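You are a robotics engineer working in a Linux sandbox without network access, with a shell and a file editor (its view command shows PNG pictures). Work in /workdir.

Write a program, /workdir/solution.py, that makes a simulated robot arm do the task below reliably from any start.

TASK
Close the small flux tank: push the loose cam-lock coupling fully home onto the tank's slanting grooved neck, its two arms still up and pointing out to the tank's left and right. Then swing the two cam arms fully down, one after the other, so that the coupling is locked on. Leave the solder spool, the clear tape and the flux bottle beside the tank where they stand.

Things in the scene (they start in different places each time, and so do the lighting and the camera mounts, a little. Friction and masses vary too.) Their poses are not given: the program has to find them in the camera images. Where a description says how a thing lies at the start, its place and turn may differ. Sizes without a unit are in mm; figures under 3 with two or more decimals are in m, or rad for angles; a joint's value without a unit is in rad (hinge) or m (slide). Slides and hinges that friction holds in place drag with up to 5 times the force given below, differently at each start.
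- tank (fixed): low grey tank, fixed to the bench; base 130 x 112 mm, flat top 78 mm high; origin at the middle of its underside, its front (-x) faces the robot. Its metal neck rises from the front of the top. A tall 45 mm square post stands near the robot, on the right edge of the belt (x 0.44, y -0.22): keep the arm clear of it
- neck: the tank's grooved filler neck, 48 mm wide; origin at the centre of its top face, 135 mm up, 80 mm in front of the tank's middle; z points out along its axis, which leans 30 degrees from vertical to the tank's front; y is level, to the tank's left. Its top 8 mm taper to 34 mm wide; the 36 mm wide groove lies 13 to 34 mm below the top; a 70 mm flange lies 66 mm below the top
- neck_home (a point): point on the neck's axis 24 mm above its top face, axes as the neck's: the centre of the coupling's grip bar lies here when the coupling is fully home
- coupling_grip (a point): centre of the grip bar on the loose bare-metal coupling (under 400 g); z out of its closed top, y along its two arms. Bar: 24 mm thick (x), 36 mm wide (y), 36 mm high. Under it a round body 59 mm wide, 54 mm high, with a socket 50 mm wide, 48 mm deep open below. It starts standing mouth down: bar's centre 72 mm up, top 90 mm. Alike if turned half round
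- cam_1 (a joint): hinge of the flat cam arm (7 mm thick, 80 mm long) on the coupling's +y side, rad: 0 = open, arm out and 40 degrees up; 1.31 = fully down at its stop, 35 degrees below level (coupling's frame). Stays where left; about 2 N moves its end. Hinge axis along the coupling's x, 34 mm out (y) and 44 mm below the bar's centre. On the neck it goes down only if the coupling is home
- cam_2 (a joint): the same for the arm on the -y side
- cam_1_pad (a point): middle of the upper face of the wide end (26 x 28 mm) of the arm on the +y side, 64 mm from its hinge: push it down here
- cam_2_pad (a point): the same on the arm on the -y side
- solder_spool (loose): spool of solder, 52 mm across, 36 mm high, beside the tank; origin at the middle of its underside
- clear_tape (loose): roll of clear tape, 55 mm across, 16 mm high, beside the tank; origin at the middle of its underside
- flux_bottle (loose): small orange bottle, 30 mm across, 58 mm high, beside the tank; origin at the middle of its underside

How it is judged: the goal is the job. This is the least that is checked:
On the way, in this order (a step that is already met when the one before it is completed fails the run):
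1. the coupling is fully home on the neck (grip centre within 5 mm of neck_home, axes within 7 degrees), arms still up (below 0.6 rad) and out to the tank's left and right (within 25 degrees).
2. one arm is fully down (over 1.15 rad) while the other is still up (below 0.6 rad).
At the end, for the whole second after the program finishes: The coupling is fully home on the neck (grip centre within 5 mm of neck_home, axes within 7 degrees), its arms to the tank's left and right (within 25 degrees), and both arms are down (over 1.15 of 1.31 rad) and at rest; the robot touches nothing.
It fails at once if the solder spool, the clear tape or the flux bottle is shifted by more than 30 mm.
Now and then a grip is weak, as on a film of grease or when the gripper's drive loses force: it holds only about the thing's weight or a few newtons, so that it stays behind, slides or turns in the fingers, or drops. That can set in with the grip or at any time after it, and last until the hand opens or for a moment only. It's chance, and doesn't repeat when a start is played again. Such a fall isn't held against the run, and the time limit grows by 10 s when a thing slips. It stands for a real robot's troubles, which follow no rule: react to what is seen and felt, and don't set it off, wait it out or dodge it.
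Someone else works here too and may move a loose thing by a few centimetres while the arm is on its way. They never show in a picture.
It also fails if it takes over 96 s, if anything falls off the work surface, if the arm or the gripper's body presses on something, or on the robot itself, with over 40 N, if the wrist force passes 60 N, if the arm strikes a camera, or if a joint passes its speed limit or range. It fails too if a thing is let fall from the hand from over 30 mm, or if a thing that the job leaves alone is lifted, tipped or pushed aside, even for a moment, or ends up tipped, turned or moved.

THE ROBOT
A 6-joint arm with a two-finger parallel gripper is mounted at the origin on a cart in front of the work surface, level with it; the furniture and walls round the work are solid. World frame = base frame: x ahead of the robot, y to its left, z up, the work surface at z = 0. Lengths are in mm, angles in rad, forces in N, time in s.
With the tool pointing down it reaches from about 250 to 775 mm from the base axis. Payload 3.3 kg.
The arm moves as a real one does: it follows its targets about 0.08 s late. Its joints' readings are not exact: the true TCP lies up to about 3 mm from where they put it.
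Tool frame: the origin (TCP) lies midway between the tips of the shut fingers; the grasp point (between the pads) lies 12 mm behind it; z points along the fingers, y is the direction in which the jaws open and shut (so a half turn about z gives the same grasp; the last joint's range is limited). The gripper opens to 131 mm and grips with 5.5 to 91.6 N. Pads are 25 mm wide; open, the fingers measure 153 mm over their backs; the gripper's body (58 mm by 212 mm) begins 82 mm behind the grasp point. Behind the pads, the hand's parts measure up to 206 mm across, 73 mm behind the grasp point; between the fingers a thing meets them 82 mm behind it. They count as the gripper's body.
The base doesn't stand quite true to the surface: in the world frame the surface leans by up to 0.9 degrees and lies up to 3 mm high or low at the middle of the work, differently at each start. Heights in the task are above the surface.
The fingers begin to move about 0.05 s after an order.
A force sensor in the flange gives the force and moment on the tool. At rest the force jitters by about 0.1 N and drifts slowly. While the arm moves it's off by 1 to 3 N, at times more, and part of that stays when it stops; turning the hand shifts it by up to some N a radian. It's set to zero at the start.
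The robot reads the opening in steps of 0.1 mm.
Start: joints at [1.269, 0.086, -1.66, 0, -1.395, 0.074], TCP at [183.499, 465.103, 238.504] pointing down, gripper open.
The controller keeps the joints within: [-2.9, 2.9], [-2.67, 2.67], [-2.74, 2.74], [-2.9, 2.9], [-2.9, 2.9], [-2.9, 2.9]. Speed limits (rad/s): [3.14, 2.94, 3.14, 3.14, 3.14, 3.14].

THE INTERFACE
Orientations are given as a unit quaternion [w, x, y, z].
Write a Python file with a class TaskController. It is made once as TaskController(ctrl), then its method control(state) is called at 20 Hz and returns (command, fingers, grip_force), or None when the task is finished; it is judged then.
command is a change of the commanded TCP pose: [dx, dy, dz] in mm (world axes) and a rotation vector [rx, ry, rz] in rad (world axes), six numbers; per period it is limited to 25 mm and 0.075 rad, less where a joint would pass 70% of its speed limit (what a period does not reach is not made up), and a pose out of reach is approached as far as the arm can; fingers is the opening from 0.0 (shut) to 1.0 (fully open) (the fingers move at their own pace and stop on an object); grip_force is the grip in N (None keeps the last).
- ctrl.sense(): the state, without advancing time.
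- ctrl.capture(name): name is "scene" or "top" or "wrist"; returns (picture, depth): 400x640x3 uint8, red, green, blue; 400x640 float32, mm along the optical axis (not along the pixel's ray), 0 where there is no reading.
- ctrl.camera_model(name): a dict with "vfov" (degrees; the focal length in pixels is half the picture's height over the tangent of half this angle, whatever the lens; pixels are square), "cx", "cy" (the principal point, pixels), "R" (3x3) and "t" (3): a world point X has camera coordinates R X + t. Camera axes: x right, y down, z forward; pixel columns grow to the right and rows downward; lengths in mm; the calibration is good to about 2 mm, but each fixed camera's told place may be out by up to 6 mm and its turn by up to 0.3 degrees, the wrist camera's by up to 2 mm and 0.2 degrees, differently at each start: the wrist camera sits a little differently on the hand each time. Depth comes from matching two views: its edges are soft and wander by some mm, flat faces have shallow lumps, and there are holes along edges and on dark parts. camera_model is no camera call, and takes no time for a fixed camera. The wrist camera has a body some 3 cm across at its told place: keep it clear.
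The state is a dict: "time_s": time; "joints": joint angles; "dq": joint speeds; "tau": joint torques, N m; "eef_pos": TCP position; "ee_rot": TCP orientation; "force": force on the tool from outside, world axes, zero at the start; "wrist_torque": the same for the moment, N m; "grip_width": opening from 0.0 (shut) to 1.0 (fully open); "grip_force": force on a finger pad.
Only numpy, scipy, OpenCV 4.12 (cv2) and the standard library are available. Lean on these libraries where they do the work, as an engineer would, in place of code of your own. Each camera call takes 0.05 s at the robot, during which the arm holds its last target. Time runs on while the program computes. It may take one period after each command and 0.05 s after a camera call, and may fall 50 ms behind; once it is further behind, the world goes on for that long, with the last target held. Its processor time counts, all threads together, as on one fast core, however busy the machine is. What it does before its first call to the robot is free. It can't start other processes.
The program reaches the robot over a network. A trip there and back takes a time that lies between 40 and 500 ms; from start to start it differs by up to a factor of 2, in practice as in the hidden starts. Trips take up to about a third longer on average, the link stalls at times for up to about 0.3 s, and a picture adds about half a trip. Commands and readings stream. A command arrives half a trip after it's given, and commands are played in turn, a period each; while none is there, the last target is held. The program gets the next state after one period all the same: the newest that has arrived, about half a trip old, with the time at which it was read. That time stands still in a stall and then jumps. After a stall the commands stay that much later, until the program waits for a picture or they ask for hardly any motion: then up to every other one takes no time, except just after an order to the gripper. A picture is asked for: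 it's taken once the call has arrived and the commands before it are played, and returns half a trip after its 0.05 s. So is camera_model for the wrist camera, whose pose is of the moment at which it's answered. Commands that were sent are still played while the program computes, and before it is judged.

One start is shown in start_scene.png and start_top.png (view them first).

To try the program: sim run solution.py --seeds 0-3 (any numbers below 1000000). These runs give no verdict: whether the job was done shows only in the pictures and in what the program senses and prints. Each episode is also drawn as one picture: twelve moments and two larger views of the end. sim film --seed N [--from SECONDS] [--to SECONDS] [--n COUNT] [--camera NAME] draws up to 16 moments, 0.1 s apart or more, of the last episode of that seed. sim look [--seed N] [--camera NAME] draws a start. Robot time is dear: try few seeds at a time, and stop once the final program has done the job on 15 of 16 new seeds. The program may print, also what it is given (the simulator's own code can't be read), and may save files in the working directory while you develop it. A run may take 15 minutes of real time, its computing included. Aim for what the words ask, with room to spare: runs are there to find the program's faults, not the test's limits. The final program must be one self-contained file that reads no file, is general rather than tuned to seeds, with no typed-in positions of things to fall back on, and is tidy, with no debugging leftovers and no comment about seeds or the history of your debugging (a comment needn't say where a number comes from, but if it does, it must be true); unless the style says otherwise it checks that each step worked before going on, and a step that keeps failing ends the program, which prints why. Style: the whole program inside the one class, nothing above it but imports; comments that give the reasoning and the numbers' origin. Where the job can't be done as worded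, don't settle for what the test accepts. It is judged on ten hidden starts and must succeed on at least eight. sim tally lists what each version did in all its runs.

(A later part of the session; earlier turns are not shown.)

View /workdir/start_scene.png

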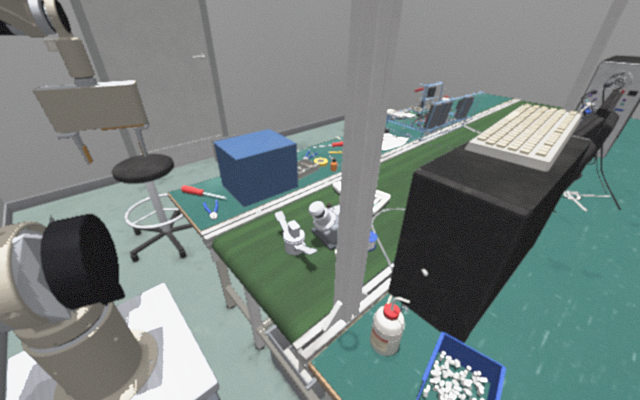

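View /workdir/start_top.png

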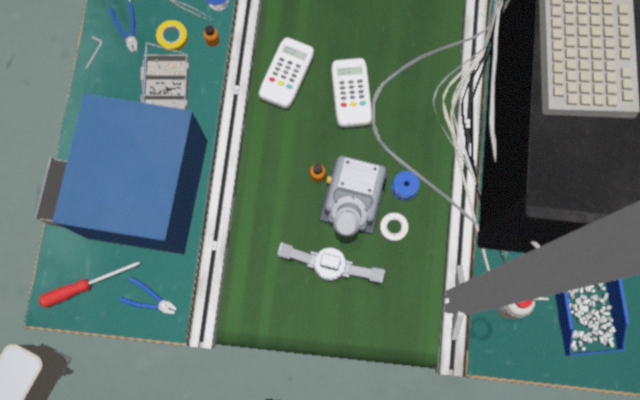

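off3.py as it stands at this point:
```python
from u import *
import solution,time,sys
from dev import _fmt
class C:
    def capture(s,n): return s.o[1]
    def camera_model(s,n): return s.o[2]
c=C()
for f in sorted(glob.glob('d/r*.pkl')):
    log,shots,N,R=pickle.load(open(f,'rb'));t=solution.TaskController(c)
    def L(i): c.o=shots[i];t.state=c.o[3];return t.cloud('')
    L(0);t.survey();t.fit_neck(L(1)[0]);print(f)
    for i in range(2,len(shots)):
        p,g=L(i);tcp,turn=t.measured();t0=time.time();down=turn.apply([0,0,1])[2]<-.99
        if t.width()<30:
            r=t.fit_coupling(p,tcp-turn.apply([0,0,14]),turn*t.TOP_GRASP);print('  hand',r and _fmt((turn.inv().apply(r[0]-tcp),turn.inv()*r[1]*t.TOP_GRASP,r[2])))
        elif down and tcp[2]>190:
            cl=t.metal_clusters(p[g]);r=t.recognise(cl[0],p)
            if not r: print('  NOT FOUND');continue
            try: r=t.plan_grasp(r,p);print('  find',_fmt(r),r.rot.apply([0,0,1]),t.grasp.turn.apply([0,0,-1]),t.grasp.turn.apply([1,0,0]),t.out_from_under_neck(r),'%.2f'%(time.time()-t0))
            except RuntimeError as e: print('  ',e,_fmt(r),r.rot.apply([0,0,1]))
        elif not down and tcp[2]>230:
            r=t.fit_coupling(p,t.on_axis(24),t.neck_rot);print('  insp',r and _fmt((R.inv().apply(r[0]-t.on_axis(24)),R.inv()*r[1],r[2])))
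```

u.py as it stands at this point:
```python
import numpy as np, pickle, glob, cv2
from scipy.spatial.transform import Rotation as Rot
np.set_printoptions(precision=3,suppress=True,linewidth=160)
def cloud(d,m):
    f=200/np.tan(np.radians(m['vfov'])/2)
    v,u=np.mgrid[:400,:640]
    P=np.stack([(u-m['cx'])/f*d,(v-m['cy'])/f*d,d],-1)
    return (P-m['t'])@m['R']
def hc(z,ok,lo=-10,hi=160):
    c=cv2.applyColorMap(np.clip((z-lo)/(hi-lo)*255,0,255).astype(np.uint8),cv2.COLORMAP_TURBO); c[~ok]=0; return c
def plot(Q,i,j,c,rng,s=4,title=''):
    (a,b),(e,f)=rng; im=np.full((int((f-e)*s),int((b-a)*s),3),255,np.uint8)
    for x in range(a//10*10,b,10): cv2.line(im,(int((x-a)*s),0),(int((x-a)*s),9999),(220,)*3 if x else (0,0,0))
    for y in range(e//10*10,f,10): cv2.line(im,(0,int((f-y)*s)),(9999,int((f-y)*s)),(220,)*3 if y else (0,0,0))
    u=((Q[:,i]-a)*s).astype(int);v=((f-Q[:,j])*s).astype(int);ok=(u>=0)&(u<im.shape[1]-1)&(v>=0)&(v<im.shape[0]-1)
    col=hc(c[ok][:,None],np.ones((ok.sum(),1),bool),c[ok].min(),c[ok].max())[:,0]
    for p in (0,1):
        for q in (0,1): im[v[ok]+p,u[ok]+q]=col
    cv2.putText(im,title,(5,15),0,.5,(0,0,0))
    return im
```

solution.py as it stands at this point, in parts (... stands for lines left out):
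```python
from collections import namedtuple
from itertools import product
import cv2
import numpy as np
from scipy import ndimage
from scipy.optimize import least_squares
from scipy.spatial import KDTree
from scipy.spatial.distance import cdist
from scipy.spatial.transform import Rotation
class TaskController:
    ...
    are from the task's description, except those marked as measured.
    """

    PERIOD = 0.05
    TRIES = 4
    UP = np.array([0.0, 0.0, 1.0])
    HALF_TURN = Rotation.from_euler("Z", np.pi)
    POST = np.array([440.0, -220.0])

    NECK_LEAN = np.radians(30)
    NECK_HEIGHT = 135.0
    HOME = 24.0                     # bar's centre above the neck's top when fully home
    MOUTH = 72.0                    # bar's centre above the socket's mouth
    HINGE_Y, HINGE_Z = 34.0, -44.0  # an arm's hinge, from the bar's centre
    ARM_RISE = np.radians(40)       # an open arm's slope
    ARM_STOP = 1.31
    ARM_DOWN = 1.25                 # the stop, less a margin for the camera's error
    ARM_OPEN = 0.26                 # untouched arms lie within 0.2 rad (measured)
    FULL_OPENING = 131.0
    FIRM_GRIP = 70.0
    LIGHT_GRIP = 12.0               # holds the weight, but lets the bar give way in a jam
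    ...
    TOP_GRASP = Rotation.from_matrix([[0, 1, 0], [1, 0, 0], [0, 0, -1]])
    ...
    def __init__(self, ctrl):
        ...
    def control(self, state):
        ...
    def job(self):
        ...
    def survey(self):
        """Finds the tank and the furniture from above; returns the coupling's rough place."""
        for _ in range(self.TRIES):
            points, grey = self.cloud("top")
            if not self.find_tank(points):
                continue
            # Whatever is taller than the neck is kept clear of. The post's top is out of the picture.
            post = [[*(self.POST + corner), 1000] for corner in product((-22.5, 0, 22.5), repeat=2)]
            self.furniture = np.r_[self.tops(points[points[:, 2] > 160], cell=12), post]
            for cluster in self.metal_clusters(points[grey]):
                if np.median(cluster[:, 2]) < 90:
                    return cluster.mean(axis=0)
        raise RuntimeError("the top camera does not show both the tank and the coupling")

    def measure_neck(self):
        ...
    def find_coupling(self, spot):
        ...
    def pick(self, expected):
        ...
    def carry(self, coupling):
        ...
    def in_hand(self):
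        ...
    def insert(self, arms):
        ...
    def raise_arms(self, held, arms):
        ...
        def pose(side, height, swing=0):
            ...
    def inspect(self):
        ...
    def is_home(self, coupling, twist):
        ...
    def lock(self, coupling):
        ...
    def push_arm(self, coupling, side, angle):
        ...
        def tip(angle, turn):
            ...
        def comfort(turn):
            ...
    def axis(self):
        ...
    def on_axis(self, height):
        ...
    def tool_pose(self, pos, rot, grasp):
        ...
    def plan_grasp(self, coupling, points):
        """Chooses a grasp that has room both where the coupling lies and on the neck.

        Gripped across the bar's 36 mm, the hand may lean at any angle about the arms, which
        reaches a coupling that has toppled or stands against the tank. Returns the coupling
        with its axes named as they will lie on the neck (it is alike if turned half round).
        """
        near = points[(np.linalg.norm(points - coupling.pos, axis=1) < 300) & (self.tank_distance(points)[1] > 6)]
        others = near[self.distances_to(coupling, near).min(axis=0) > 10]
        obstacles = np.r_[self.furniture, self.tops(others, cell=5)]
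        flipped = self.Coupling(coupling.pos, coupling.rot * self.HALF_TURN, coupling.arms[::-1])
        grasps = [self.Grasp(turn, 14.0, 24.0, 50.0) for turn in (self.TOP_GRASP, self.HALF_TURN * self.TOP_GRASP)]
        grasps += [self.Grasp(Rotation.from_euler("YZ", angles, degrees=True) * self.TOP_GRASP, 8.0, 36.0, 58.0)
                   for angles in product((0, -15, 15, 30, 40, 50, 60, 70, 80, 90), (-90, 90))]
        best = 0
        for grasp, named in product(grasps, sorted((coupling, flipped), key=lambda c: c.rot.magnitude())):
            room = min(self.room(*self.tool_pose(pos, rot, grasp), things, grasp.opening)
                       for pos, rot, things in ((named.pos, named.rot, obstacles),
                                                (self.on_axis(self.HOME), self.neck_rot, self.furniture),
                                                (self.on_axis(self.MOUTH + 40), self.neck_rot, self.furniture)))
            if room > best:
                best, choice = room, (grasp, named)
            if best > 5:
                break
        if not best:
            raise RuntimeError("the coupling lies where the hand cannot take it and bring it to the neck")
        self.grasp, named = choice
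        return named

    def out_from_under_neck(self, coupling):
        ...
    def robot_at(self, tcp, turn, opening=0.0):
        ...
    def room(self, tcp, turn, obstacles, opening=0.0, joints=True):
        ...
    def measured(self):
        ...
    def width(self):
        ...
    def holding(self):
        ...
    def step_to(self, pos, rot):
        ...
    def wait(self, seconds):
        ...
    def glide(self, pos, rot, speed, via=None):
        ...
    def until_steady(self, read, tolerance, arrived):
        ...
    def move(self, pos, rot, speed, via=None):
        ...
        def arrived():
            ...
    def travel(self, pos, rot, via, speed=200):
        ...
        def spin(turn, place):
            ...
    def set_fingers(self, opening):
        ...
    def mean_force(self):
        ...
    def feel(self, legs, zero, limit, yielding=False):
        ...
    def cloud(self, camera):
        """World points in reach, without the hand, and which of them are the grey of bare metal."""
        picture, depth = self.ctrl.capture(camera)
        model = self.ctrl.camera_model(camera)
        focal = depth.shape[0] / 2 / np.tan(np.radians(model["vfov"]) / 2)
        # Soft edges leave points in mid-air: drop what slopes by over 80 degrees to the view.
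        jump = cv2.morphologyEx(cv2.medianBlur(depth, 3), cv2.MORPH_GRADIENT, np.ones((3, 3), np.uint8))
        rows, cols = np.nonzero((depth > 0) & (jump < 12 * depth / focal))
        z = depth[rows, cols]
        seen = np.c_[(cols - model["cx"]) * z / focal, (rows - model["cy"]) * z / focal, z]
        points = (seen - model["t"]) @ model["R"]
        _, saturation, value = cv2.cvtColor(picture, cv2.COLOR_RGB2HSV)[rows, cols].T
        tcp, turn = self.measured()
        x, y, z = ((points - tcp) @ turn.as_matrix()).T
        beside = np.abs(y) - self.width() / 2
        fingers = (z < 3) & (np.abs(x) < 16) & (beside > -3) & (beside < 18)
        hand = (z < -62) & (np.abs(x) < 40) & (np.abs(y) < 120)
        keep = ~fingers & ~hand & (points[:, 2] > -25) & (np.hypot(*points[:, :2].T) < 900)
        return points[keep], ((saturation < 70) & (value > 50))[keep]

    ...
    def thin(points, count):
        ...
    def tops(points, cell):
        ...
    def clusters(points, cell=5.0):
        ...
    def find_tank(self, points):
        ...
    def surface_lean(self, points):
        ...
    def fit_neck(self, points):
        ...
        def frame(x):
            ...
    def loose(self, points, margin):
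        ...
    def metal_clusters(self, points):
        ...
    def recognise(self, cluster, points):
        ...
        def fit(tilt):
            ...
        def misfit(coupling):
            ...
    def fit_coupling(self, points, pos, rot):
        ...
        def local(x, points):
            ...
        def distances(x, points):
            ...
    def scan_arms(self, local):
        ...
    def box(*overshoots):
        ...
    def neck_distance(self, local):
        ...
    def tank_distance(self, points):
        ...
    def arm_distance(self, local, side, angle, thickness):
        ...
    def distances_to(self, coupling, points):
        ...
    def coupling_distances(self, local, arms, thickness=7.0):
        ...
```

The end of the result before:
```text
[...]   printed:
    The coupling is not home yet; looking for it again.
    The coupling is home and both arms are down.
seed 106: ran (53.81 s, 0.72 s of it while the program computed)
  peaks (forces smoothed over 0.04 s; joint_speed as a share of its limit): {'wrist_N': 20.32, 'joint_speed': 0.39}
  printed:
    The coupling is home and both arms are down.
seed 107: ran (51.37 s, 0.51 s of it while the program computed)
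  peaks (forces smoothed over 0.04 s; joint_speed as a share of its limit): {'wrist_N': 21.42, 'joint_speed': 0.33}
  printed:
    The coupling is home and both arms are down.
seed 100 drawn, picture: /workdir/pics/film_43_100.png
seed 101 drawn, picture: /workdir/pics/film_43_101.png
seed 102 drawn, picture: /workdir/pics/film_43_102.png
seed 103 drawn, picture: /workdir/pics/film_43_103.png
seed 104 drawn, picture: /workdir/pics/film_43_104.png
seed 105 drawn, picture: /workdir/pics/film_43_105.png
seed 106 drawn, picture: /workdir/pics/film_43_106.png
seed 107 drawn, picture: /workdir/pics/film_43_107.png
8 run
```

```bash
cd /workdir; sim run solution.py --seeds 108-115; python3 - <<'E'
import cv2,glob,numpy as np
T=[]
for s in range(100,116):
    im=cv2.imread(glob.glob(f'pics/film_*_{s}.png')[0])[740:980,190:410];im=cv2.resize(im,None,fx=1.5,fy=1.5);cv2.putText(im,str(s),(5,22),0,.7,(0,255,255),2);T.append(im)
cv2.imwrite('a.png',np.vstack([np.hstack(T[i:i+4]) for i in range(0,16,4)]))
E
sim film --seed 100 --from 10 --to 17 --n 12 --camera wrist; sim film --seed 105 --from 8 --to 15 --n 12 --camera wrist
```

View /workdir/a.png

```text
seed 108: ran (52.83 s, 0.66 s of it while the program computed)
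  peaks (forces smoothed over 0.04 s; joint_speed as a share of its limit): {'wrist_N': 24.5, 'joint_speed': 0.48}; upsets: ['coupling was moved 27 mm at 2.2 s']
  printed:
    The coupling is home and both arms are down.
seed 109: ran (62.84 s, 0.84 s of it while the program computed)
  peaks (forces smoothed over 0.04 s; joint_speed as a share of its limit): {'wrist_N': 25.2, 'joint_speed': 0.42}
  printed:
    The coupling is home and both arms are down.
seed 110: ran (53.06 s, 0.84 s of it while the program computed)
  peaks (forces smoothed over 0.04 s; joint_speed as a share of its limit): {'wrist_N': 19.77, 'joint_speed': 0.42}
  printed:
    The coupling is home and both arms are down.
seed 111: ran (54.43 s, 0.69 s of it while the program computed)
  peaks (forces smoothed over 0.04 s; joint_speed as a share of its limit): {'wrist_N': 28.22, 'joint_speed': 0.34}
  printed:
    The coupling is home and both arms are down.
seed 112: ran (55.58 s, 1.07 s of it while the program computed)
  peaks (forces smoothed over 0.04 s; joint_speed as a share of its limit): {'wrist_N': 19.1, 'joint_speed': 0.38}
  printed:
    The coupling is home and both arms are down.
seed 113: ran (53.97 s, 0.65 s of it while the program computed)
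  peaks (forces smoothed over 0.04 s; joint_speed as a share of its limit): {'wrist_N': 25.53, 'joint_speed': 0.41}
  printed:
    The coupling is home and both arms are down.
seed 114: ran (49.9 s, 0.78 s of it while the program computed)
  peaks (forces smoothed over 0.04 s; joint_speed as a share of its limit): {'wrist_N': 23.21, 'joint_speed': 0.45}
  printed:
    The coupling is home and both arms are down.
seed 115: ran (53.69 s, 0.77 s of it while the program computed)
  peaks (forces smoothed over 0.04 s; joint_speed as a share of its limit): {'wrist_N': 24.03, 'joint_speed': 0.39}
  printed:
    The coupling is home and both arms are down.
seed 108 drawn, picture: /workdir/pics/film_51_108.png
seed 109 drawn, picture: /workdir/pics/film_51_109.png
seed 110 drawn, picture: /workdir/pics/film_51_110.png
seed 111 drawn, picture: /workdir/pics/film_51_111.png
seed 112 drawn, picture: /workdir/pics/film_51_112.png
seed 113 drawn, picture: /workdir/pics/film_51_113.png
seed 114 drawn, picture: /workdir/pics/film_51_114.png
seed 115 drawn, picture: /workdir/pics/film_51_115.png
8 run
picture: /workdir/pics/part_1_100.png
picture: /workdir/pics/part_2_105.png
```

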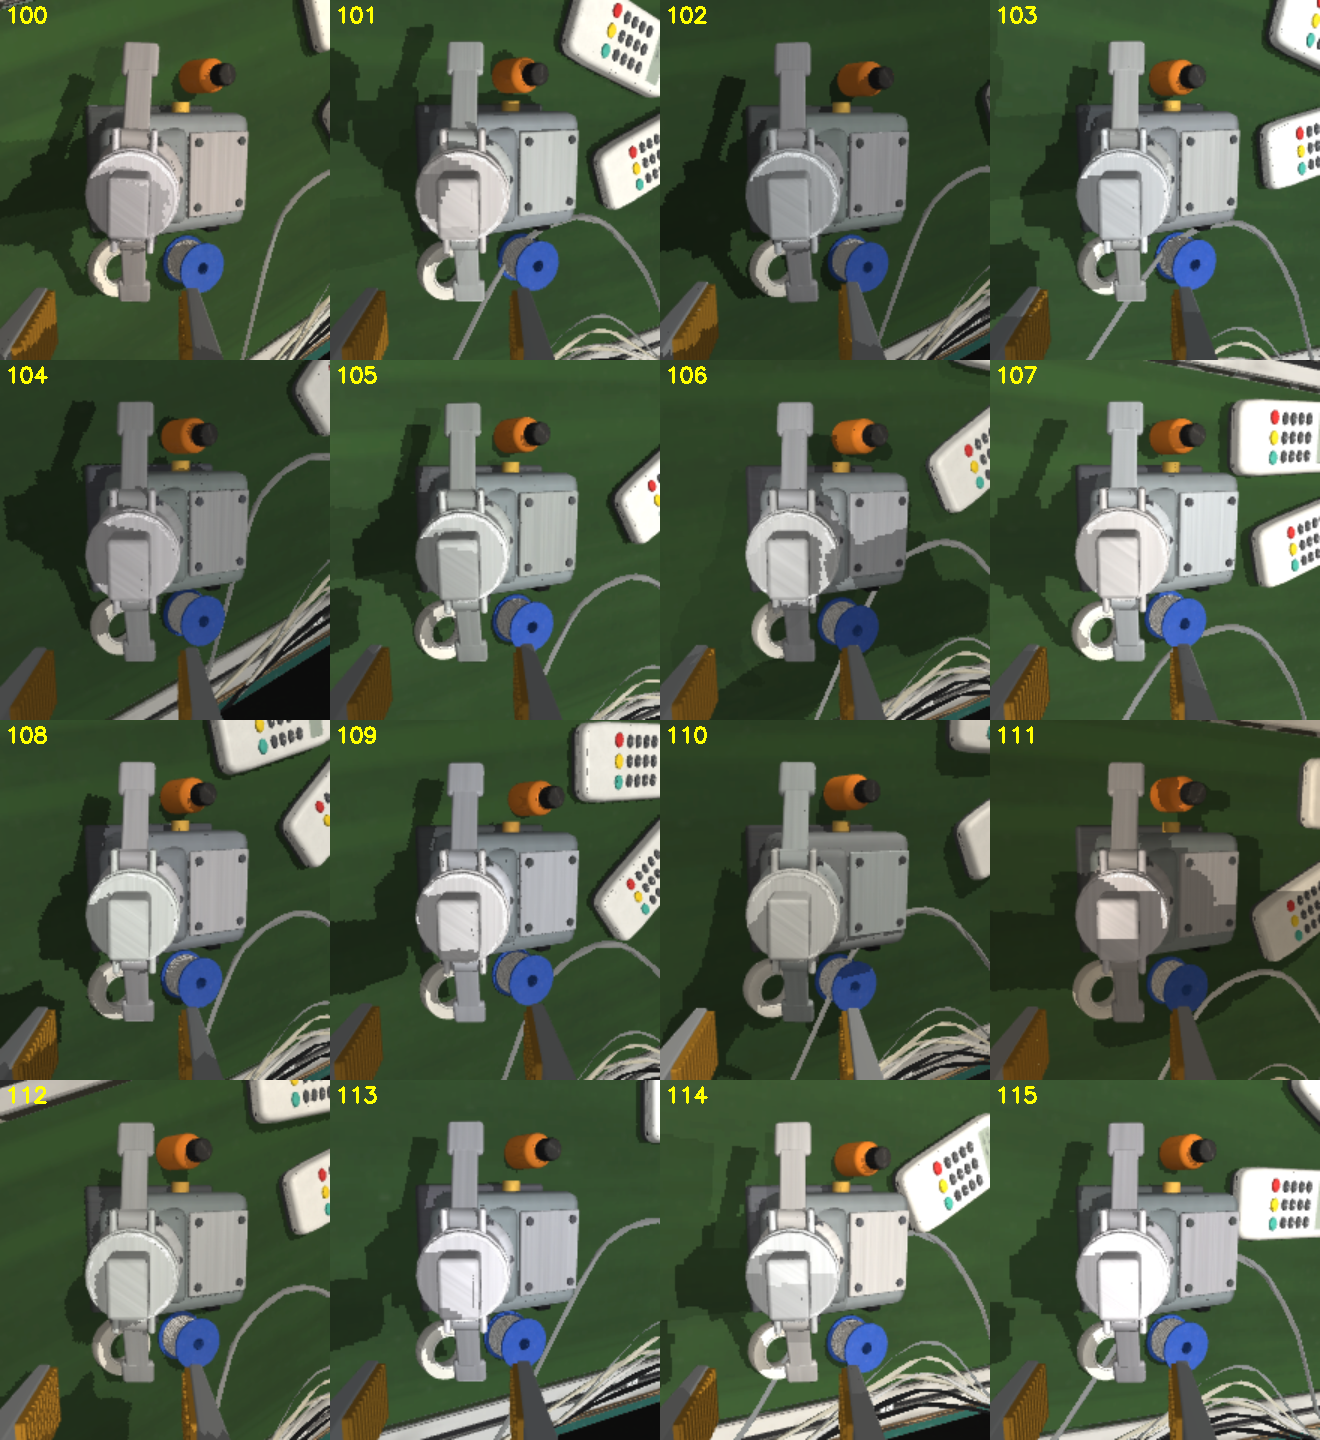

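```bash
cd /workdir; sim film --seed 109 --from 12 --to 38 --n 16 --camera wrist; cp $(ls -t pics/part_*_109.png | head -1) b.png; sim tally | tail -20; md5sum solution.py; grep -n -i -e seed -e pickle -e 'open(' -e quality solution.py
```

View /workdir/pics/part_1_100.png

View /workdir/pics/part_2_105.png

View /workdir/b.png

```text
picture: /workdir/pics/part_3_109.png
versions 1-5: 24 runs
version 6, drop20.py: 1 runs, on seeds 20; peak wrist force 4 N, highest fall 79 mm, largest shift of a thing to be left alone 0 mm
version 7, drop21.py: 1 runs, on seeds 21; peak wrist force 5 N, highest fall 106 mm, largest shift of a thing to be left alone 0 mm
version 8, drop22.py: 1 runs, on seeds 22; peak wrist force 4 N, highest fall 132 mm, largest shift of a thing to be left alone 0 mm
version 9, drop23.py: 1 runs, on seeds 23; peak wrist force 29 N, highest fall 0 mm, largest shift of a thing to be left alone 0 mm
version 10, drop24.py: 1 runs, on seeds 24; peak wrist force 27 N, highest fall 0 mm, largest shift of a thing to be left alone 0 mm
version 11, drop21.py: 1 runs, on seeds 21; peak wrist force 23 N, highest fall 135 mm, largest shift of a thing to be left alone 0 mm
version 12, drop22.py: 1 runs, on seeds 22; peak wrist force 4 N, highest fall 79 mm, largest shift of a thing to be left alone 0 mm
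version 13, t1.py: 1 runs, on seeds 9; peak wrist force 25 N, highest fall 14 mm, largest shift of a thing to be left alone 0 mm
version 14, t2.py: 1 runs, on seeds 7; peak wrist force 19 N, highest fall 0 mm, largest shift of a thing to be left alone 0 mm
version 15, drop20.py: 1 runs, on seeds 20; peak wrist force 23 N, highest fall 108 mm, largest shift of a thing to be left alone 0 mm
version 16, t3.py: 1 runs, on seeds 6; peak wrist force 31 N, highest fall 0 mm, largest shift of a thing to be left alone 0 mm
version 17, solution.py as it stands: 16 runs, on seeds 100-115; peak wrist force 28 N, highest fall 0 mm, largest shift of a thing to be left alone 0 mm
09921f1579c51613f8cccbafdeebfbaf  solution.py
```

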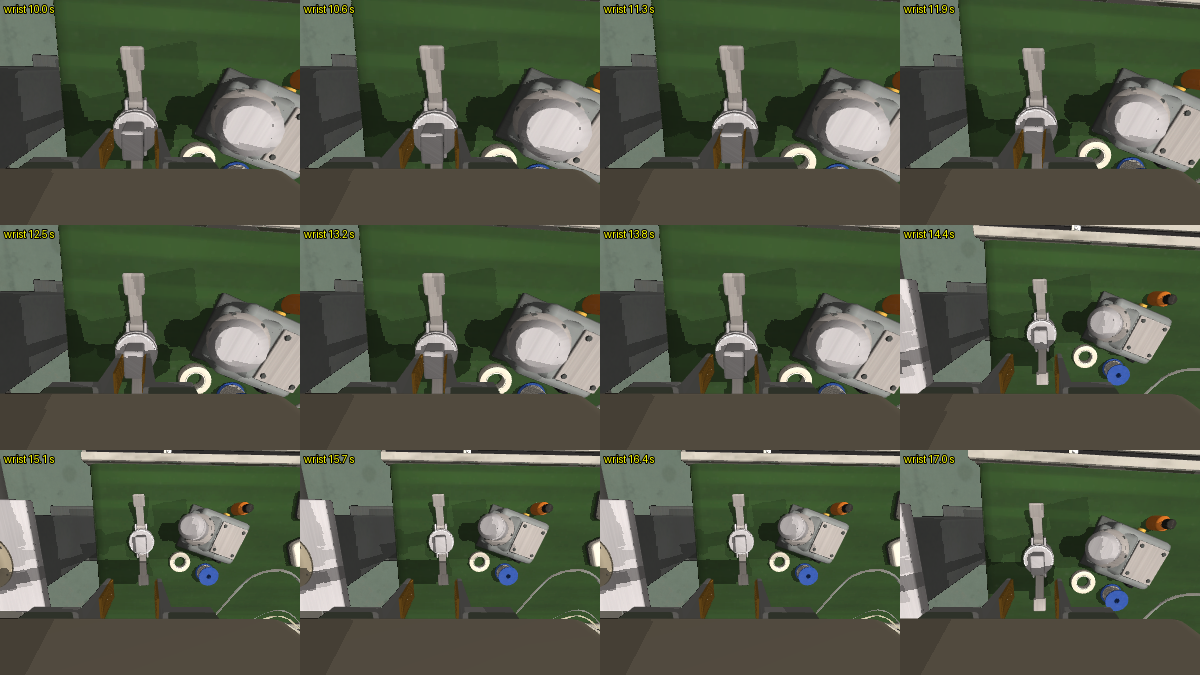

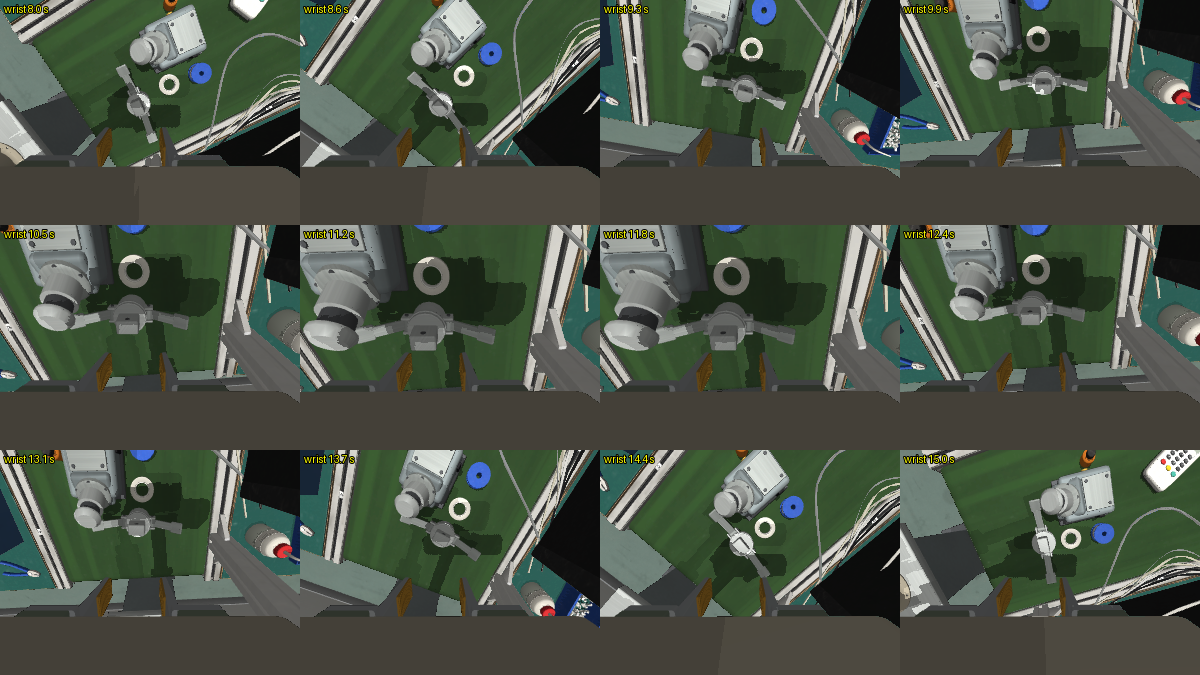

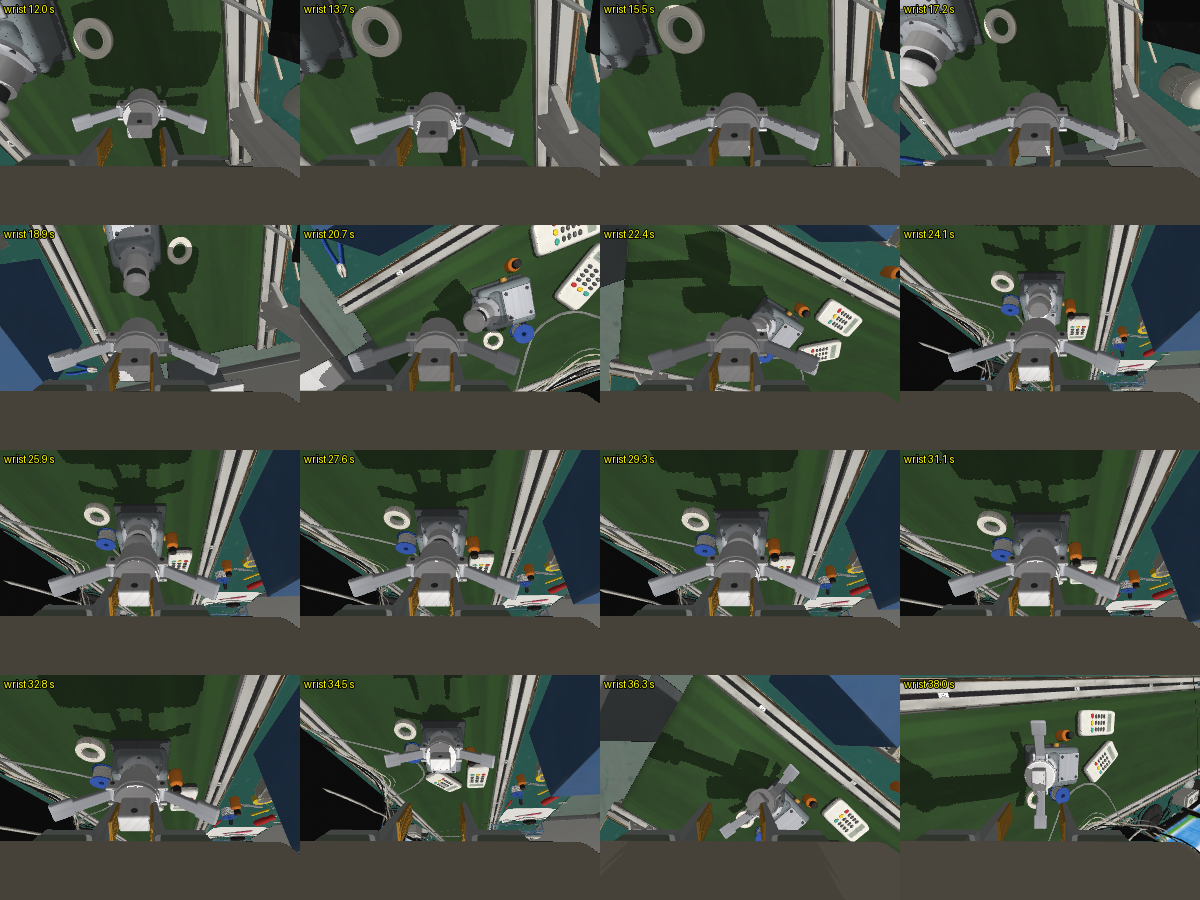

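```bash
cd /workdir; (cat dev.py; cat <<'E'
_T = TaskController
class TaskController(_T):
    k = 0
    def room(s, tcp, turn, ob, opening=0.0, joints=True):
        s.k += 1
        if s.k <= 3:
            c, r, m = s.robot_at(tcp, turn, opening)
            g = np.hypot(cdist(c[:, :2], ob[:, :2]), np.maximum(c[:, 2:] - ob[:, 2], 0)) - r[:, None]
            i, j = np.unravel_index(g.argmin(), g.shape); p, R = s.measured()
            print(g.min(), m, c[i], r[i], ob[j], 'furn' if j < len(s.furniture) else 'wrist', R.inv().apply(ob[g.min(0) < 6] - p) if g.min() < 6 else '')
        return super().room(tcp, turn, ob, opening, joints)
    def pick(s, e):
        raise RuntimeError('probe end')
        yield
E
) > t4.py; sim run t4.py --seeds 105;  sim run t4.py --seeds 109
```

```text
seed 105: ran (8.09 s, 0.23 s of it while the program computed)
  peaks (forces smoothed over 0.04 s; joint_speed as a share of its limit): {'wrist_N': 1.69, 'joint_speed': 0.32}
  printed:
    3.0 fit_neck True ([551.97  76.26 138.21], R[ -4.73 -29.39   0.32])
    -23.334891994007073 78.87321119323802 [492.27 -23.46 287.51] 45.0 [472.07 -31.29 300.59] wrist [[ -6.17 -21.87 -46.29]
     [ -1.02 -21.87 -48.82]
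     [  4.35 -21.89 -49.13]
     [  8.36 -21.8  -50.22]]
    183.5128104397853 40.02257651401672 [481.09 165.33 317.47] 28.0 [510.36 337.28 197.83] furn 
    231.03452623230731 51.8982885807068 [393.88  87.55 419.65] 45.0 [ 431.38 -185.93  765.25] furn 
    6.0 plan_grasp ([491.11 -22.74  76.51], R[173.21  -0.34  -0.16], [0.12 0.14]) ([-0.26  0.    0.97], [-0.97  0.   -0.26], 36.00)
    Giving up: probe end.
    log 551_76
seed 105 drawn, picture: /workdir/pics/film_52_105.png
1 run
seed 109: ran (8.26 s, 0.19 s of it while the program computed)
  peaks (forces smoothed over 0.04 s; joint_speed as a share of its limit): {'wrist_N': 1.79, 'joint_speed': 0.33}
  printed:
    3.2 fit_neck True ([613.84  98.92 137.01], R[-10.54 -30.32  -0.22])
    -3.163577059712999 82.8647732980205 [519.29 -36.11 286.74] 45.0 [488.72 -64.67 296.25] wrist [[  1.19 -21.81 -47.34]
     [  1.74 -21.79 -47.28]
     [  9.36 -21.93 -46.53]]
    146.28018975156212 42.52181614209773 [550.19 196.96 314.29] 28.0 [579.48 316.56 190.96] furn 
    188.70209321773746 61.01673117917245 [438.61 132.37 287.54] 32.0 [473.19 326.19 187.8 ] furn 
    6.2 plan_grasp ([519.15 -37.79  75.75], R[164.22   0.09   0.45], [0.03 0.11]) ([-0.26  0.    0.97], [-0.97  0.   -0.26], 36.00)
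    Giving up: probe end.
    log 613_98
seed 109 drawn, picture: /workdir/pics/film_53_109.png
1 run
```

```bash
cd /workdir; python3 off3.py > before.txt; python3 - <<'E'
s=open('solution.py').read()
old='''        beside = np.abs(y) - self.width() / 2
        fingers = (z < 3) & (np.abs(x) < 16) & (beside > -3) & (beside < 18)
'''
assert old in s
s=s.replace(old,'''        # The margins cover the camera's mounting error, but must leave the end of a held bar in view.
        beside = np.abs(y) - self.width() / 2
        fingers = (z < 3) & (np.abs(x) < (16 if self.holding() else 20)) & (beside > -5) & (beside < 18)
''')
old='''        near = points[(np.linalg.norm(points - coupling.pos, axis=1) < 300) & (self.tank_distance(points)[1] > 6)]
'''
assert old in s
s=s.replace(old,'''        low = (self.tank_distance(points)[1] > 6) & (points[:, 2] < self.TALL)
        near = points[low & (np.linalg.norm(points - coupling.pos, axis=1) < 300)]
''')
s=s.replace("points[points[:, 2] > 160]","points[points[:, 2] > self.TALL]")
s=s.replace("            # Whatever is taller than the neck is kept clear of. The post's top is out of the picture.\n","            # The post's top is out of the picture, so its given place is added.\n")
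s=s.replace("    POST = np.array([440.0, -220.0])\n","    POST = np.array([440.0, -220.0])\n    TALL = 160.0                    # what stands higher than this, and so than the neck, is furniture\n")
open('solution.py','w').write(s)
E
python3 off3.py > after.txt; grep -A1 -e 551_76 -e 613_98 after.txt | cut -c1-150; grep -c -e None -e NOT before.txt after.txt; paste <(grep hand before.txt|cut -c1-70) <(grep hand after.txt|cut -c1-70) | head -30; grep find after.txt | grep -vc '\[0. 0. 1.\] \[0. 1. 0.\]'
```

```text
d/r551_76.pkl
  find ([491.11 -22.74  76.51], R[-6.79  0.34  0.16], [0.14 0.12]) [ 0.01 -0.    1.  ] [0. 0. 1.] [0. 1. 0.] [-0.  0.  0.] 0.19
--
d/r613_98.pkl
  find ([519.15 -37.79  75.75], R[-15.78  -0.09  -0.45], [0.11 0.03]) [0.   0.01 1.  ] [0. 0. 1.] [0. 1. 0.] [-0.  0.  0.] 0.12
before.txt:1
after.txt:1
  hand ([ -0.32  -0.05 -13.94], R[ 0.13 -0.16  0.13], [0.05  nan])	  hand ([ -0.33  -0.47 -13.9 ], R[-0.28 -0.08 -0.12], [0.05  nan])
  hand ([ -0.2    0.13 -14.43], R[-0.4  -0.34  0.02], [0.05  nan])	  hand ([ -0.22   0.02 -14.4 ], R[-0.59 -0.12 -0.16], [0.05  nan])
  hand ([ -0.73  -0.03 -13.32], R[-0.29 -0.04  0.07], [0.18  nan])	  hand ([ -0.68   0.15 -13.31], R[ 0.76 -0.03  0.27], [0.19  nan])
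  hand ([ -0.73   0.09 -13.62], R[ 0.09  0.17 -0.14], [0.19  nan])	  hand ([ -0.62   0.27 -13.66], R[-0.23  0.06  0.01], [0.19  nan])
  hand ([ -0.86   0.95 -13.72], R[ 0.67  0.15 -0.14], [0.06  nan])	  hand ([ -0.89   1.01 -13.73], R[0.47 0.05 0.07], [0.06  nan])
  hand ([ -0.95   0.76 -13.46], R[-0.25  0.1  -0.16], [0.06  nan])	  hand ([ -0.96   0.71 -13.52], R[ 0.26  0.07 -0.15], [0.06  nan])
  hand ([ -0.4    0.55 -14.11], R[-0.19 -0.08  0.  ], [0.15  nan])	  hand ([ -0.41   0.38 -14.07], R[-0.63  0.02  0.23], [0.15  nan])
  hand ([ -0.63   0.11 -13.95], R[-0.56 -0.07 -0.  ], [0.15  nan])	  hand ([ -0.6    0.23 -13.94], R[-0.57 -0.18 -0.05], [0.14  nan])
  hand ([ -0.49  -0.11 -14.06], R[-0.16 -0.23  0.16], [0.14  nan])	  hand ([ -0.53  -0.27 -14.05], R[-0.44 -0.22  0.04], [0.14  nan])
  hand ([ -0.41   0.23 -14.3 ], R[-0.13 -0.3   0.22], [0.13  nan])	  hand ([ -0.39   0.45 -14.27], R[-0.42 -0.36 -0.  ], [0.13  nan])
  hand ([ -0.51   0.96 -13.75], R[-0.16 -0.03  0.14], [0.01  nan])	  hand ([ -0.47   0.61 -13.74], R[-0.38 -0.01  0.01], [0.01  nan])
  hand ([ -0.27   1.37 -10.55], R[0.24 0.25 4.17], [0.01  nan])	  hand ([ -0.3    0.36 -10.66], R[-0.35  0.3   3.65], [0.01  nan])
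  hand ([ -0.74   0.36 -13.29], R[-0.08  0.07  0.08], [0.1 nan])	  hand ([ -0.67   0.61 -13.28], R[-0.09 -0.02  0.2 ], [0.1 nan])
  hand ([ -0.69   0.01 -13.53], R[0.66 0.08 0.19], [0.1 nan])	  hand ([ -0.68   0.48 -13.56], R[ 0.52 -0.04  0.25], [0.1 nan])
  hand ([  0.49  -0.11 -13.27], R[-0.12 -0.   -0.09], [0.1 nan])	  hand ([  0.43   0.33 -13.24], R[ 0.62  0.05 -0.06], [0.1 nan])
  hand ([ -0.31  -0.01 -13.62], R[ 0.08 -0.22 -0.12], [0.2 nan])	  hand ([ -0.29   0.29 -13.59], R[-0.19 -0.03 -0.04], [0.2 nan])
  hand ([ -0.65   0.42 -14.1 ], R[ 0.02 -0.03  0.1 ], [0.2 nan])	  hand ([ -0.6   -0.09 -14.06], R[-0.27  0.03 -0.12], [0.2 nan])
  hand ([ -0.65   0.99 -14.33], R[ 0.31 -0.06  0.19], [0.2 nan])	  hand ([ -0.65   0.77 -14.34], R[-0.19 -0.07  0.09], [0.2 nan])
  hand ([  0.02   1.62 -14.62], R[-0.21 -0.15  0.08], [0.05  nan])	  hand ([  0.02   1.7  -14.6 ], R[ 0.06 -0.01  0.11], [0.05  nan])
  hand ([ -0.27   1.58 -13.94], R[-0.04 -0.13  0.23], [0.05  nan])	  hand ([ -0.31   1.36 -13.96], R[ 0.31 -0.13  0.15], [0.06  nan])
  hand ([ -0.03   1.09 -14.42], R[ 1.27 -0.31  0.33], [0.2 nan])	  hand ([ -0.04   0.87 -14.38], R[ 0.85 -0.24  0.2 ], [0.2 nan])
  hand ([  0.21   1.35 -14.53], R[ 1.21 -0.25  0.32], [0.2 nan])	  hand ([  0.28   1.44 -14.55], R[ 1.3  -0.34  0.21], [0.2 nan])
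  hand ([ -0.74  -1.49 -13.83], R[-0.73 -0.11 -0.1 ], [0.14  nan])	  hand ([ -0.72  -1.18 -13.82], R[-0.67 -0.11 -0.15], [0.14  nan])
  hand ([ -0.57  -1.   -10.86], R[0.43 0.51 4.73], [0.13  nan])	  hand ([ -0.62  -1.01 -10.84], R[0.23 0.58 4.68], [0.13  nan])
  hand ([  0.07   0.8  -13.45], R[-0.63 -0.03  0.34], [0.13  nan])	  hand ([  0.11   0.46 -13.47], R[-0.54 -0.05  0.05], [0.13  nan])
  hand ([  0.27   0.42 -13.52], R[-0.47 -0.03 -0.2 ], [0.13  nan])	  hand ([  0.26   0.4  -13.52], R[-0.84 -0.02  0.01], [0.13  nan])
  hand ([ -0.18   1.35 -14.09], R[0.61 0.15 0.05], [0.13  nan])	  hand ([ -0.21   1.18 -14.08], R[0.81 0.15 0.03], [0.13  nan])
  hand ([ -0.67  -1.46 -14.85], R[0.21 0.03 0.29], [0.07  nan])	  hand ([ -0.66  -1.59 -14.8 ], R[0.06 0.01 0.  ], [0.07  nan])
  hand ([ -0.79  -1.93 -14.53], R[ 0.03 -0.02 -0.19], [0.07  nan])	  hand ([ -0.79  -1.51 -14.57], R[ 0.58 -0.09  0.15], [0.07  nan])
  hand ([ -0.73  -1.28 -13.54], R[0.36 0.12 0.1 ], [0.05  nan])	  hand ([ -0.66  -1.12 -13.58], R[ 0.23 -0.06 -0.01], [0.05  nan])
2
```

```bash
cd /workdir; grep -B5 -e None -e NOT after.txt | cut -c1-110; grep find after.txt | grep -v '\[0. 0. 1.\] \[0. 1. 0.\]' | cut -c1-150; grep -n TALL solution.py; md5sum solution.py; sim run solution.py --seeds 200-207 | grep -v drawn
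```

```text
d/r499_56.pkl
  NOT FOUND
  find ([415.33 188.18  21.97], R[ 148.21  -65.47 -178.03], [0.3  0.37]) [-0.79  0.45 -0.41] [0.94 0.   0.34] [-0.34  0.    0.94] [-0.  0.  0.] 0.89
  find ([431.5  209.79  33.57], R[-72.1  -89.36 -21.7 ], [0.24 0.3 ]) [0.07 1.   0.01] [0.87 0.   0.5 ] [ 0.5   0.   -0.87] [-0.  0.  0.] 0.72
29:    TALL = 160.0                    # what stands higher than this, and so than the neck, is furniture
106:            self.furniture = np.r_[self.tops(points[points[:, 2] > self.TALL], cell=12), post]
327:        low = (self.tank_distance(points)[1] > 6) & (points[:, 2] < self.TALL)
494762e95abccafe3daa0b81c738cf9f  solution.py
seed 200: ran (51.83 s, 0.52 s of it while the program computed)
  peaks (forces smoothed over 0.04 s; joint_speed as a share of its limit): {'wrist_N': 22.35, 'joint_speed': 0.35}
  printed:
    The coupling is home and both arms are down.
seed 201: ran (65.23 s, 0.83 s of it while the program computed)
  peaks (forces smoothed over 0.04 s; joint_speed as a share of its limit): {'wrist_N': 26.3, 'joint_speed': 0.45}
  printed:
    The coupling is not home yet; looking for it again.
    The coupling is home and both arms are down.
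seed 202: ran (51.28 s, 0.72 s of it while the program computed)
  peaks (forces smoothed over 0.04 s; joint_speed as a share of its limit): {'wrist_N': 27.27, 'joint_speed': 0.43}
  printed:
    The coupling is home and both arms are down.
seed 203: ran (61.98 s, 2.17 s of it while the program computed)
  peaks (forces smoothed over 0.04 s; joint_speed as a share of its limit): {'wrist_N': 25.76, 'joint_speed': 0.28}; upsets: ['coupling was moved 23 mm at 9.8 s']
  printed:
    The coupling is not home yet; looking for it again.
    The coupling is home and both arms are down.
seed 204: ran (49.34 s, 0.77 s of it while the program computed)
  peaks (forces smoothed over 0.04 s; joint_speed as a share of its limit): {'wrist_N': 25.3, 'joint_speed': 0.39}
  printed:
    The coupling is home and both arms are down.
seed 205: ran (54.6 s, 0.78 s of it while the program computed)
  peaks (forces smoothed over 0.04 s; joint_speed as a share of its limit): {'wrist_N': 26.04, 'joint_speed': 0.43}; upsets: ['coupling was moved 21 mm at 2.7 s']
  printed:
    The coupling is home and both arms are down.
seed 206: ran (56.44 s, 1.01 s of it while the program computed)
  peaks (forces smoothed over 0.04 s; joint_speed as a share of its limit): {'wrist_N': 26.05, 'joint_speed': 0.46}; upsets: ['coupling was moved 22 mm at 8.1 s']
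  printed:
    The coupling is not home yet; looking for it again.
    The coupling is home and both arms are down.
seed 207: ran (55.49 s, 0.96 s of it while the program computed)
  peaks (forces smoothed over 0.04 s; joint_speed as a share of its limit): {'wrist_N': 25.91, 'joint_speed': 0.4}; upsets: ['coupling was moved 16 mm at 2.0 s']
  printed:
    The coupling is home and both arms are down.
8 run
```

```bash
cd /workdir; cat > off7.py <<'E'
from u import *
import solution
class C:
    def capture(s,n): return s.o[1]
    def camera_model(s,n): return s.o[2]
c=C()
for f in sorted(glob.glob('d/r*.pkl')):
    log,shots,N,R=pickle.load(open(f,'rb'));t=solution.TaskController(c)
    def L(i): c.o=shots[i];t.state=c.o[3];return t.cloud('')
    p,g=L(0);t.survey();a=[(len(b),int(np.median(b[:,2]))) for b in t.metal_clusters(p[g])];t.fit_neck(L(1)[0]);p,g=L(2)
    print(f[3:-4],a,[(len(b),*b.mean(0).astype(int).tolist()) for b in t.metal_clusters(p[g])])
E
python3 off7.py
```

```text
499_56 [(1467, 59), (852, 157)] [(3907, 45, 16, 54), (3032, 434, 155, 62)]
510_78 [(1401, 53), (796, 149)] [(3682, 433, 29, 61)]
534_0 [(1254, 52), (764, 145), (190, 88)] [(2973, 500, 180, 61)]
539_156 [(1541, 50), (817, 144)] [(2821, 450, 184, 63), (1369, 50, 12, 39), (904, 436, 82, 53)]
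541_93 [(1454, 56), (777, 147)] [(2762, 430, 62, 63), (1250, 51, 0, 28), (897, 430, -39, 53)]
547_1 [(1254, 52), (764, 145), (190, 88)] [(4560, 510, 145, 59)]
551_76 [(1383, 54), (830, 150)] [(2315, 495, 9, 66), (922, 453, -199, 47), (737, 484, -91, 59)]
557_23 [(1241, 55), (749, 147)] [(3927, 549, 110, 66)]
568_90 [(1393, 52), (810, 146)] [(3292, 423, 122, 58), (2643, 50, 10, 42)]
576_95 [(1417, 55), (810, 143)] [(3181, 463, 65, 62)]
578_131 [(1399, 60), (820, 156)] [(2734, 471, 181, 66), (733, 433, 89, 56)]
581_-1 [(1392, 49), (825, 143)] [(3503, 524, 100, 55)]
596_-12 [(1329, 53), (805, 156)] [(2647, 481, -1, 60), (388, 434, -75, 44)]
606_36 [(1352, 58), (777, 153)] [(2389, 517, 173, 67), (756, 514, 74, 63)]
610_56 [(1407, 49), (798, 153)] [(3573, 515, -59, 58), (1279, 460, -203, 57)]
610_80 [(1267, 56), (774, 153)] [(2755, 526, 42, 65), (880, 541, -55, 53)]
611_-16 [(1385, 47), (791, 144)] [(3772, 462, 49, 58)]
612_84 [(1366, 50), (794, 146), (190, 33)] [(2911, 552, 85, 62), (870, 520, -10, 60)]
613_98 [(1557, 57), (824, 141)] [(2359, 526, -7, 65), (1063, 462, -199, 68), (784, 500, -100, 62)]
617_45 [(1326, 55), (785, 149), (125, 24)] [(2799, 521, 192, 58)]
630_113 [(1391, 65), (792, 156)] [(2959, 475, 164, 63), (1352, 52, 9, 45)]
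630_114 [(1391, 65), (792, 156)] [(2720, 489, 186, 65), (867, 437, 101, 57)]
```

```bash
cd /workdir; sim run solution.py --seeds 208-215 | grep -v drawn; python3 - <<'E'
import cv2,glob,numpy as np
T=[]
for s in range(200,216):
    im=cv2.imread(glob.glob(f'pics/film_*_{s}.png')[0])[740:980,190:410];im=cv2.resize(im,None,fx=1.3,fy=1.3);cv2.putText(im,str(s),(5,22),0,.7,(0,255,255),2);T.append(im)
cv2.imwrite('a.png',np.vstack([np.hstack(T[i:i+4]) for i in range(0,16,4)]))
E
sim film --seed 201 --from 10 --to 21 --n 12 --camera wrist; cp $(ls -t pics/part_*_201.png | head -1) b.png; sim tally | tail -4; md5sum solution.py
```

View /workdir/a.png

View /workdir/b.png

```text
seed 208: ran (52.55 s, 0.61 s of it while the program computed)
  peaks (forces smoothed over 0.04 s; joint_speed as a share of its limit): {'wrist_N': 24.85, 'joint_speed': 0.39}
  printed:
    The coupling is home and both arms are down.
seed 209: ran (53.98 s, 0.66 s of it while the program computed)
  peaks (forces smoothed over 0.04 s; joint_speed as a share of its limit): {'wrist_N': 23.43, 'joint_speed': 0.41}
  printed:
    The coupling is home and both arms are down.
seed 210: ran (58.39 s, 2.49 s of it while the program computed)
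  peaks (forces smoothed over 0.04 s; joint_speed as a share of its limit): {'wrist_N': 27.23, 'joint_speed': 0.31}; upsets: ['coupling was moved 23 mm at 8.7 s']
  printed:
    The coupling is not home yet; looking for it again.
    The coupling is home and both arms are down.
seed 211: ran (63.48 s, 1.89 s of it while the program computed)
  peaks (forces smoothed over 0.04 s; joint_speed as a share of its limit): {'wrist_N': 28.68, 'joint_speed': 0.41}; upsets: ['coupling was moved 22 mm at 9.5 s']
  printed:
    The coupling is not home yet; looking for it again.
    The coupling is home and both arms are down.
seed 212: ran (53.59 s, 0.63 s of it while the program computed)
  peaks (forces smoothed over 0.04 s; joint_speed as a share of its limit): {'wrist_N': 24.7, 'joint_speed': 0.39}
  printed:
    The coupling is home and both arms are down.
seed 213: ran (50.71 s, 0.57 s of it while the program computed)
  peaks (forces smoothed over 0.04 s; joint_speed as a share of its limit): {'wrist_N': 25.69, 'joint_speed': 0.35}
  printed:
    The coupling is home and both arms are down.
seed 214: ran (54.28 s, 0.62 s of it while the program computed)
  peaks (forces smoothed over 0.04 s; joint_speed as a share of its limit): {'wrist_N': 26.06, 'joint_speed': 0.44}; upsets: ['coupling was moved 24 mm at 2.5 s']
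  printed:
    The coupling is home and both arms are down.
seed 215: ran (57.1 s, 0.82 s of it while the program computed)
  peaks (forces smoothed over 0.04 s; joint_speed as a share of its limit): {'wrist_N': 26.68, 'joint_speed': 0.41}; upsets: ['coupling was moved 25 mm at 2.6 s']
  printed:
    The coupling is home and both arms are down.
8 run
picture: /workdir/pics/part_4_201.png
version 16, t3.py: 1 runs, on seeds 6; peak wrist force 31 N, highest fall 0 mm, largest shift of a thing to be left alone 0 mm
version 17, solution.py: 16 runs, on seeds 100-115; peak wrist force 28 N, highest fall 0 mm, largest shift of a thing to be left alone 0 mm
version 18, t4.py: 2 runs, on seeds 105,109; peak wrist force 2 N, highest fall 0 mm, largest shift of a thing to be left alone 0 mm
version 19, solution.py as it stands: 16 runs, on seeds 200-215; peak wrist force 29 N, highest fall 0 mm, largest shift of a thing to be left alone 0 mm
494762e95abccafe3daa0b81c738cf9f  solution.py
```

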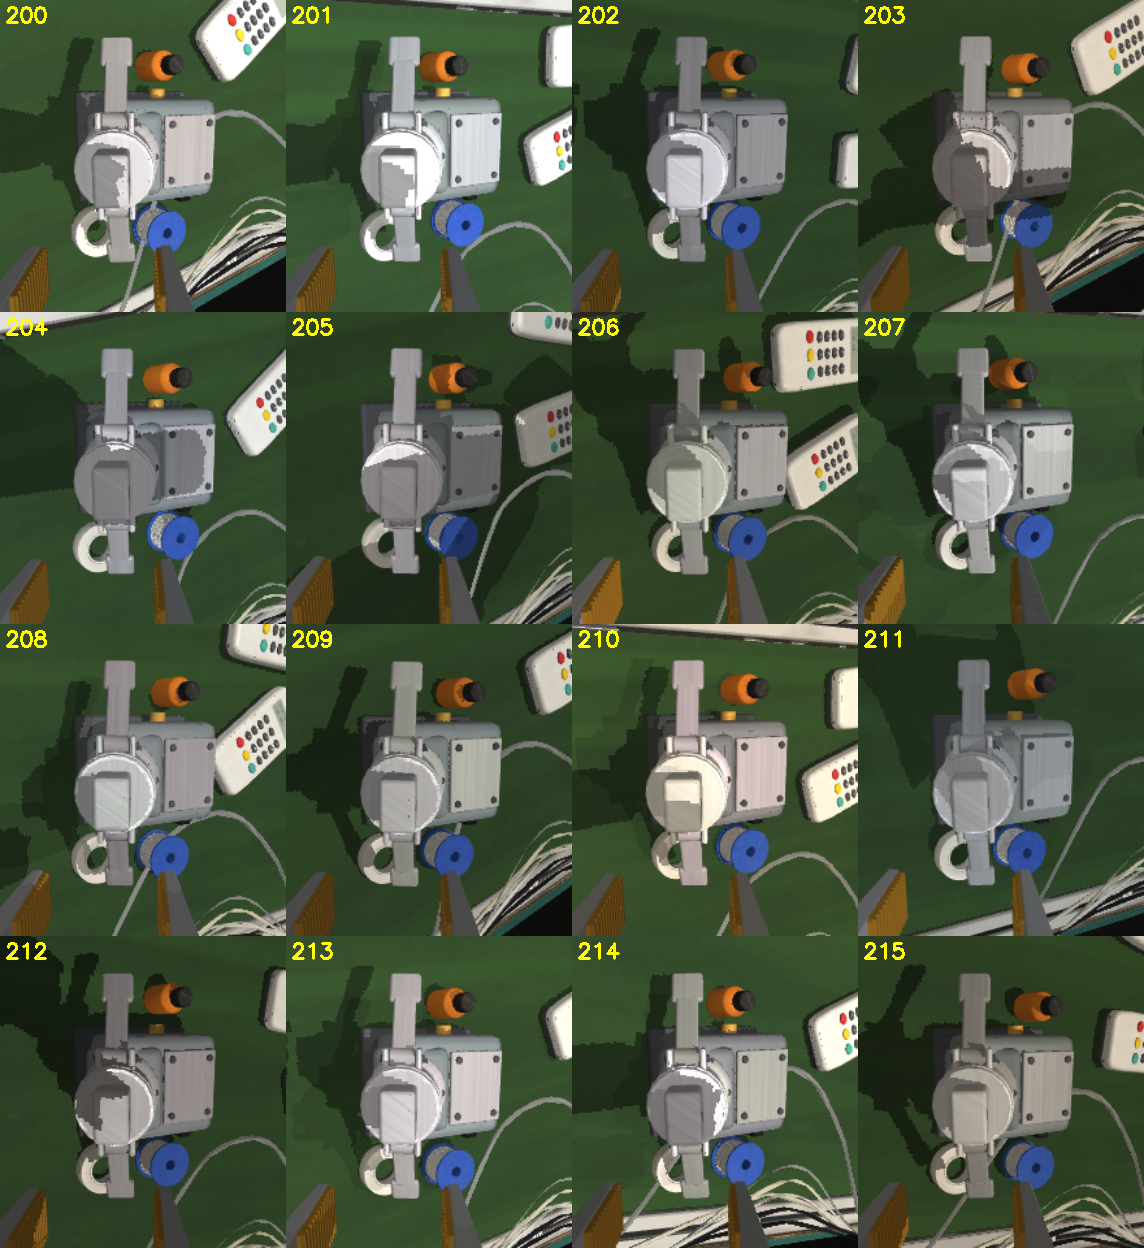

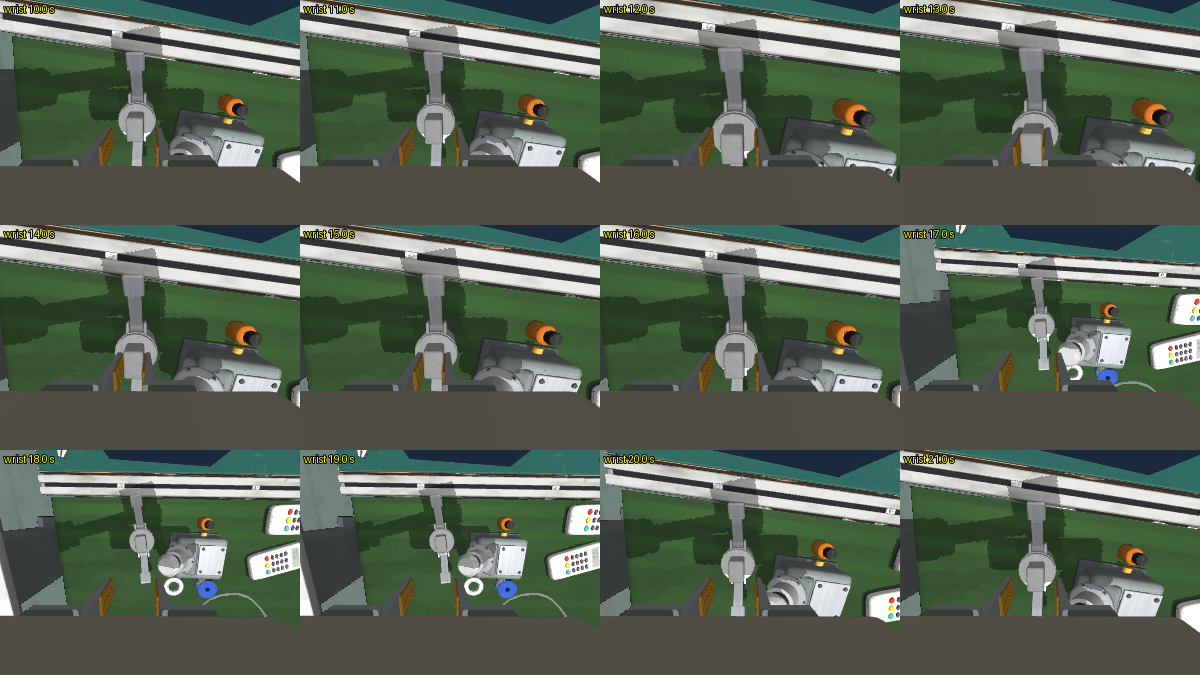

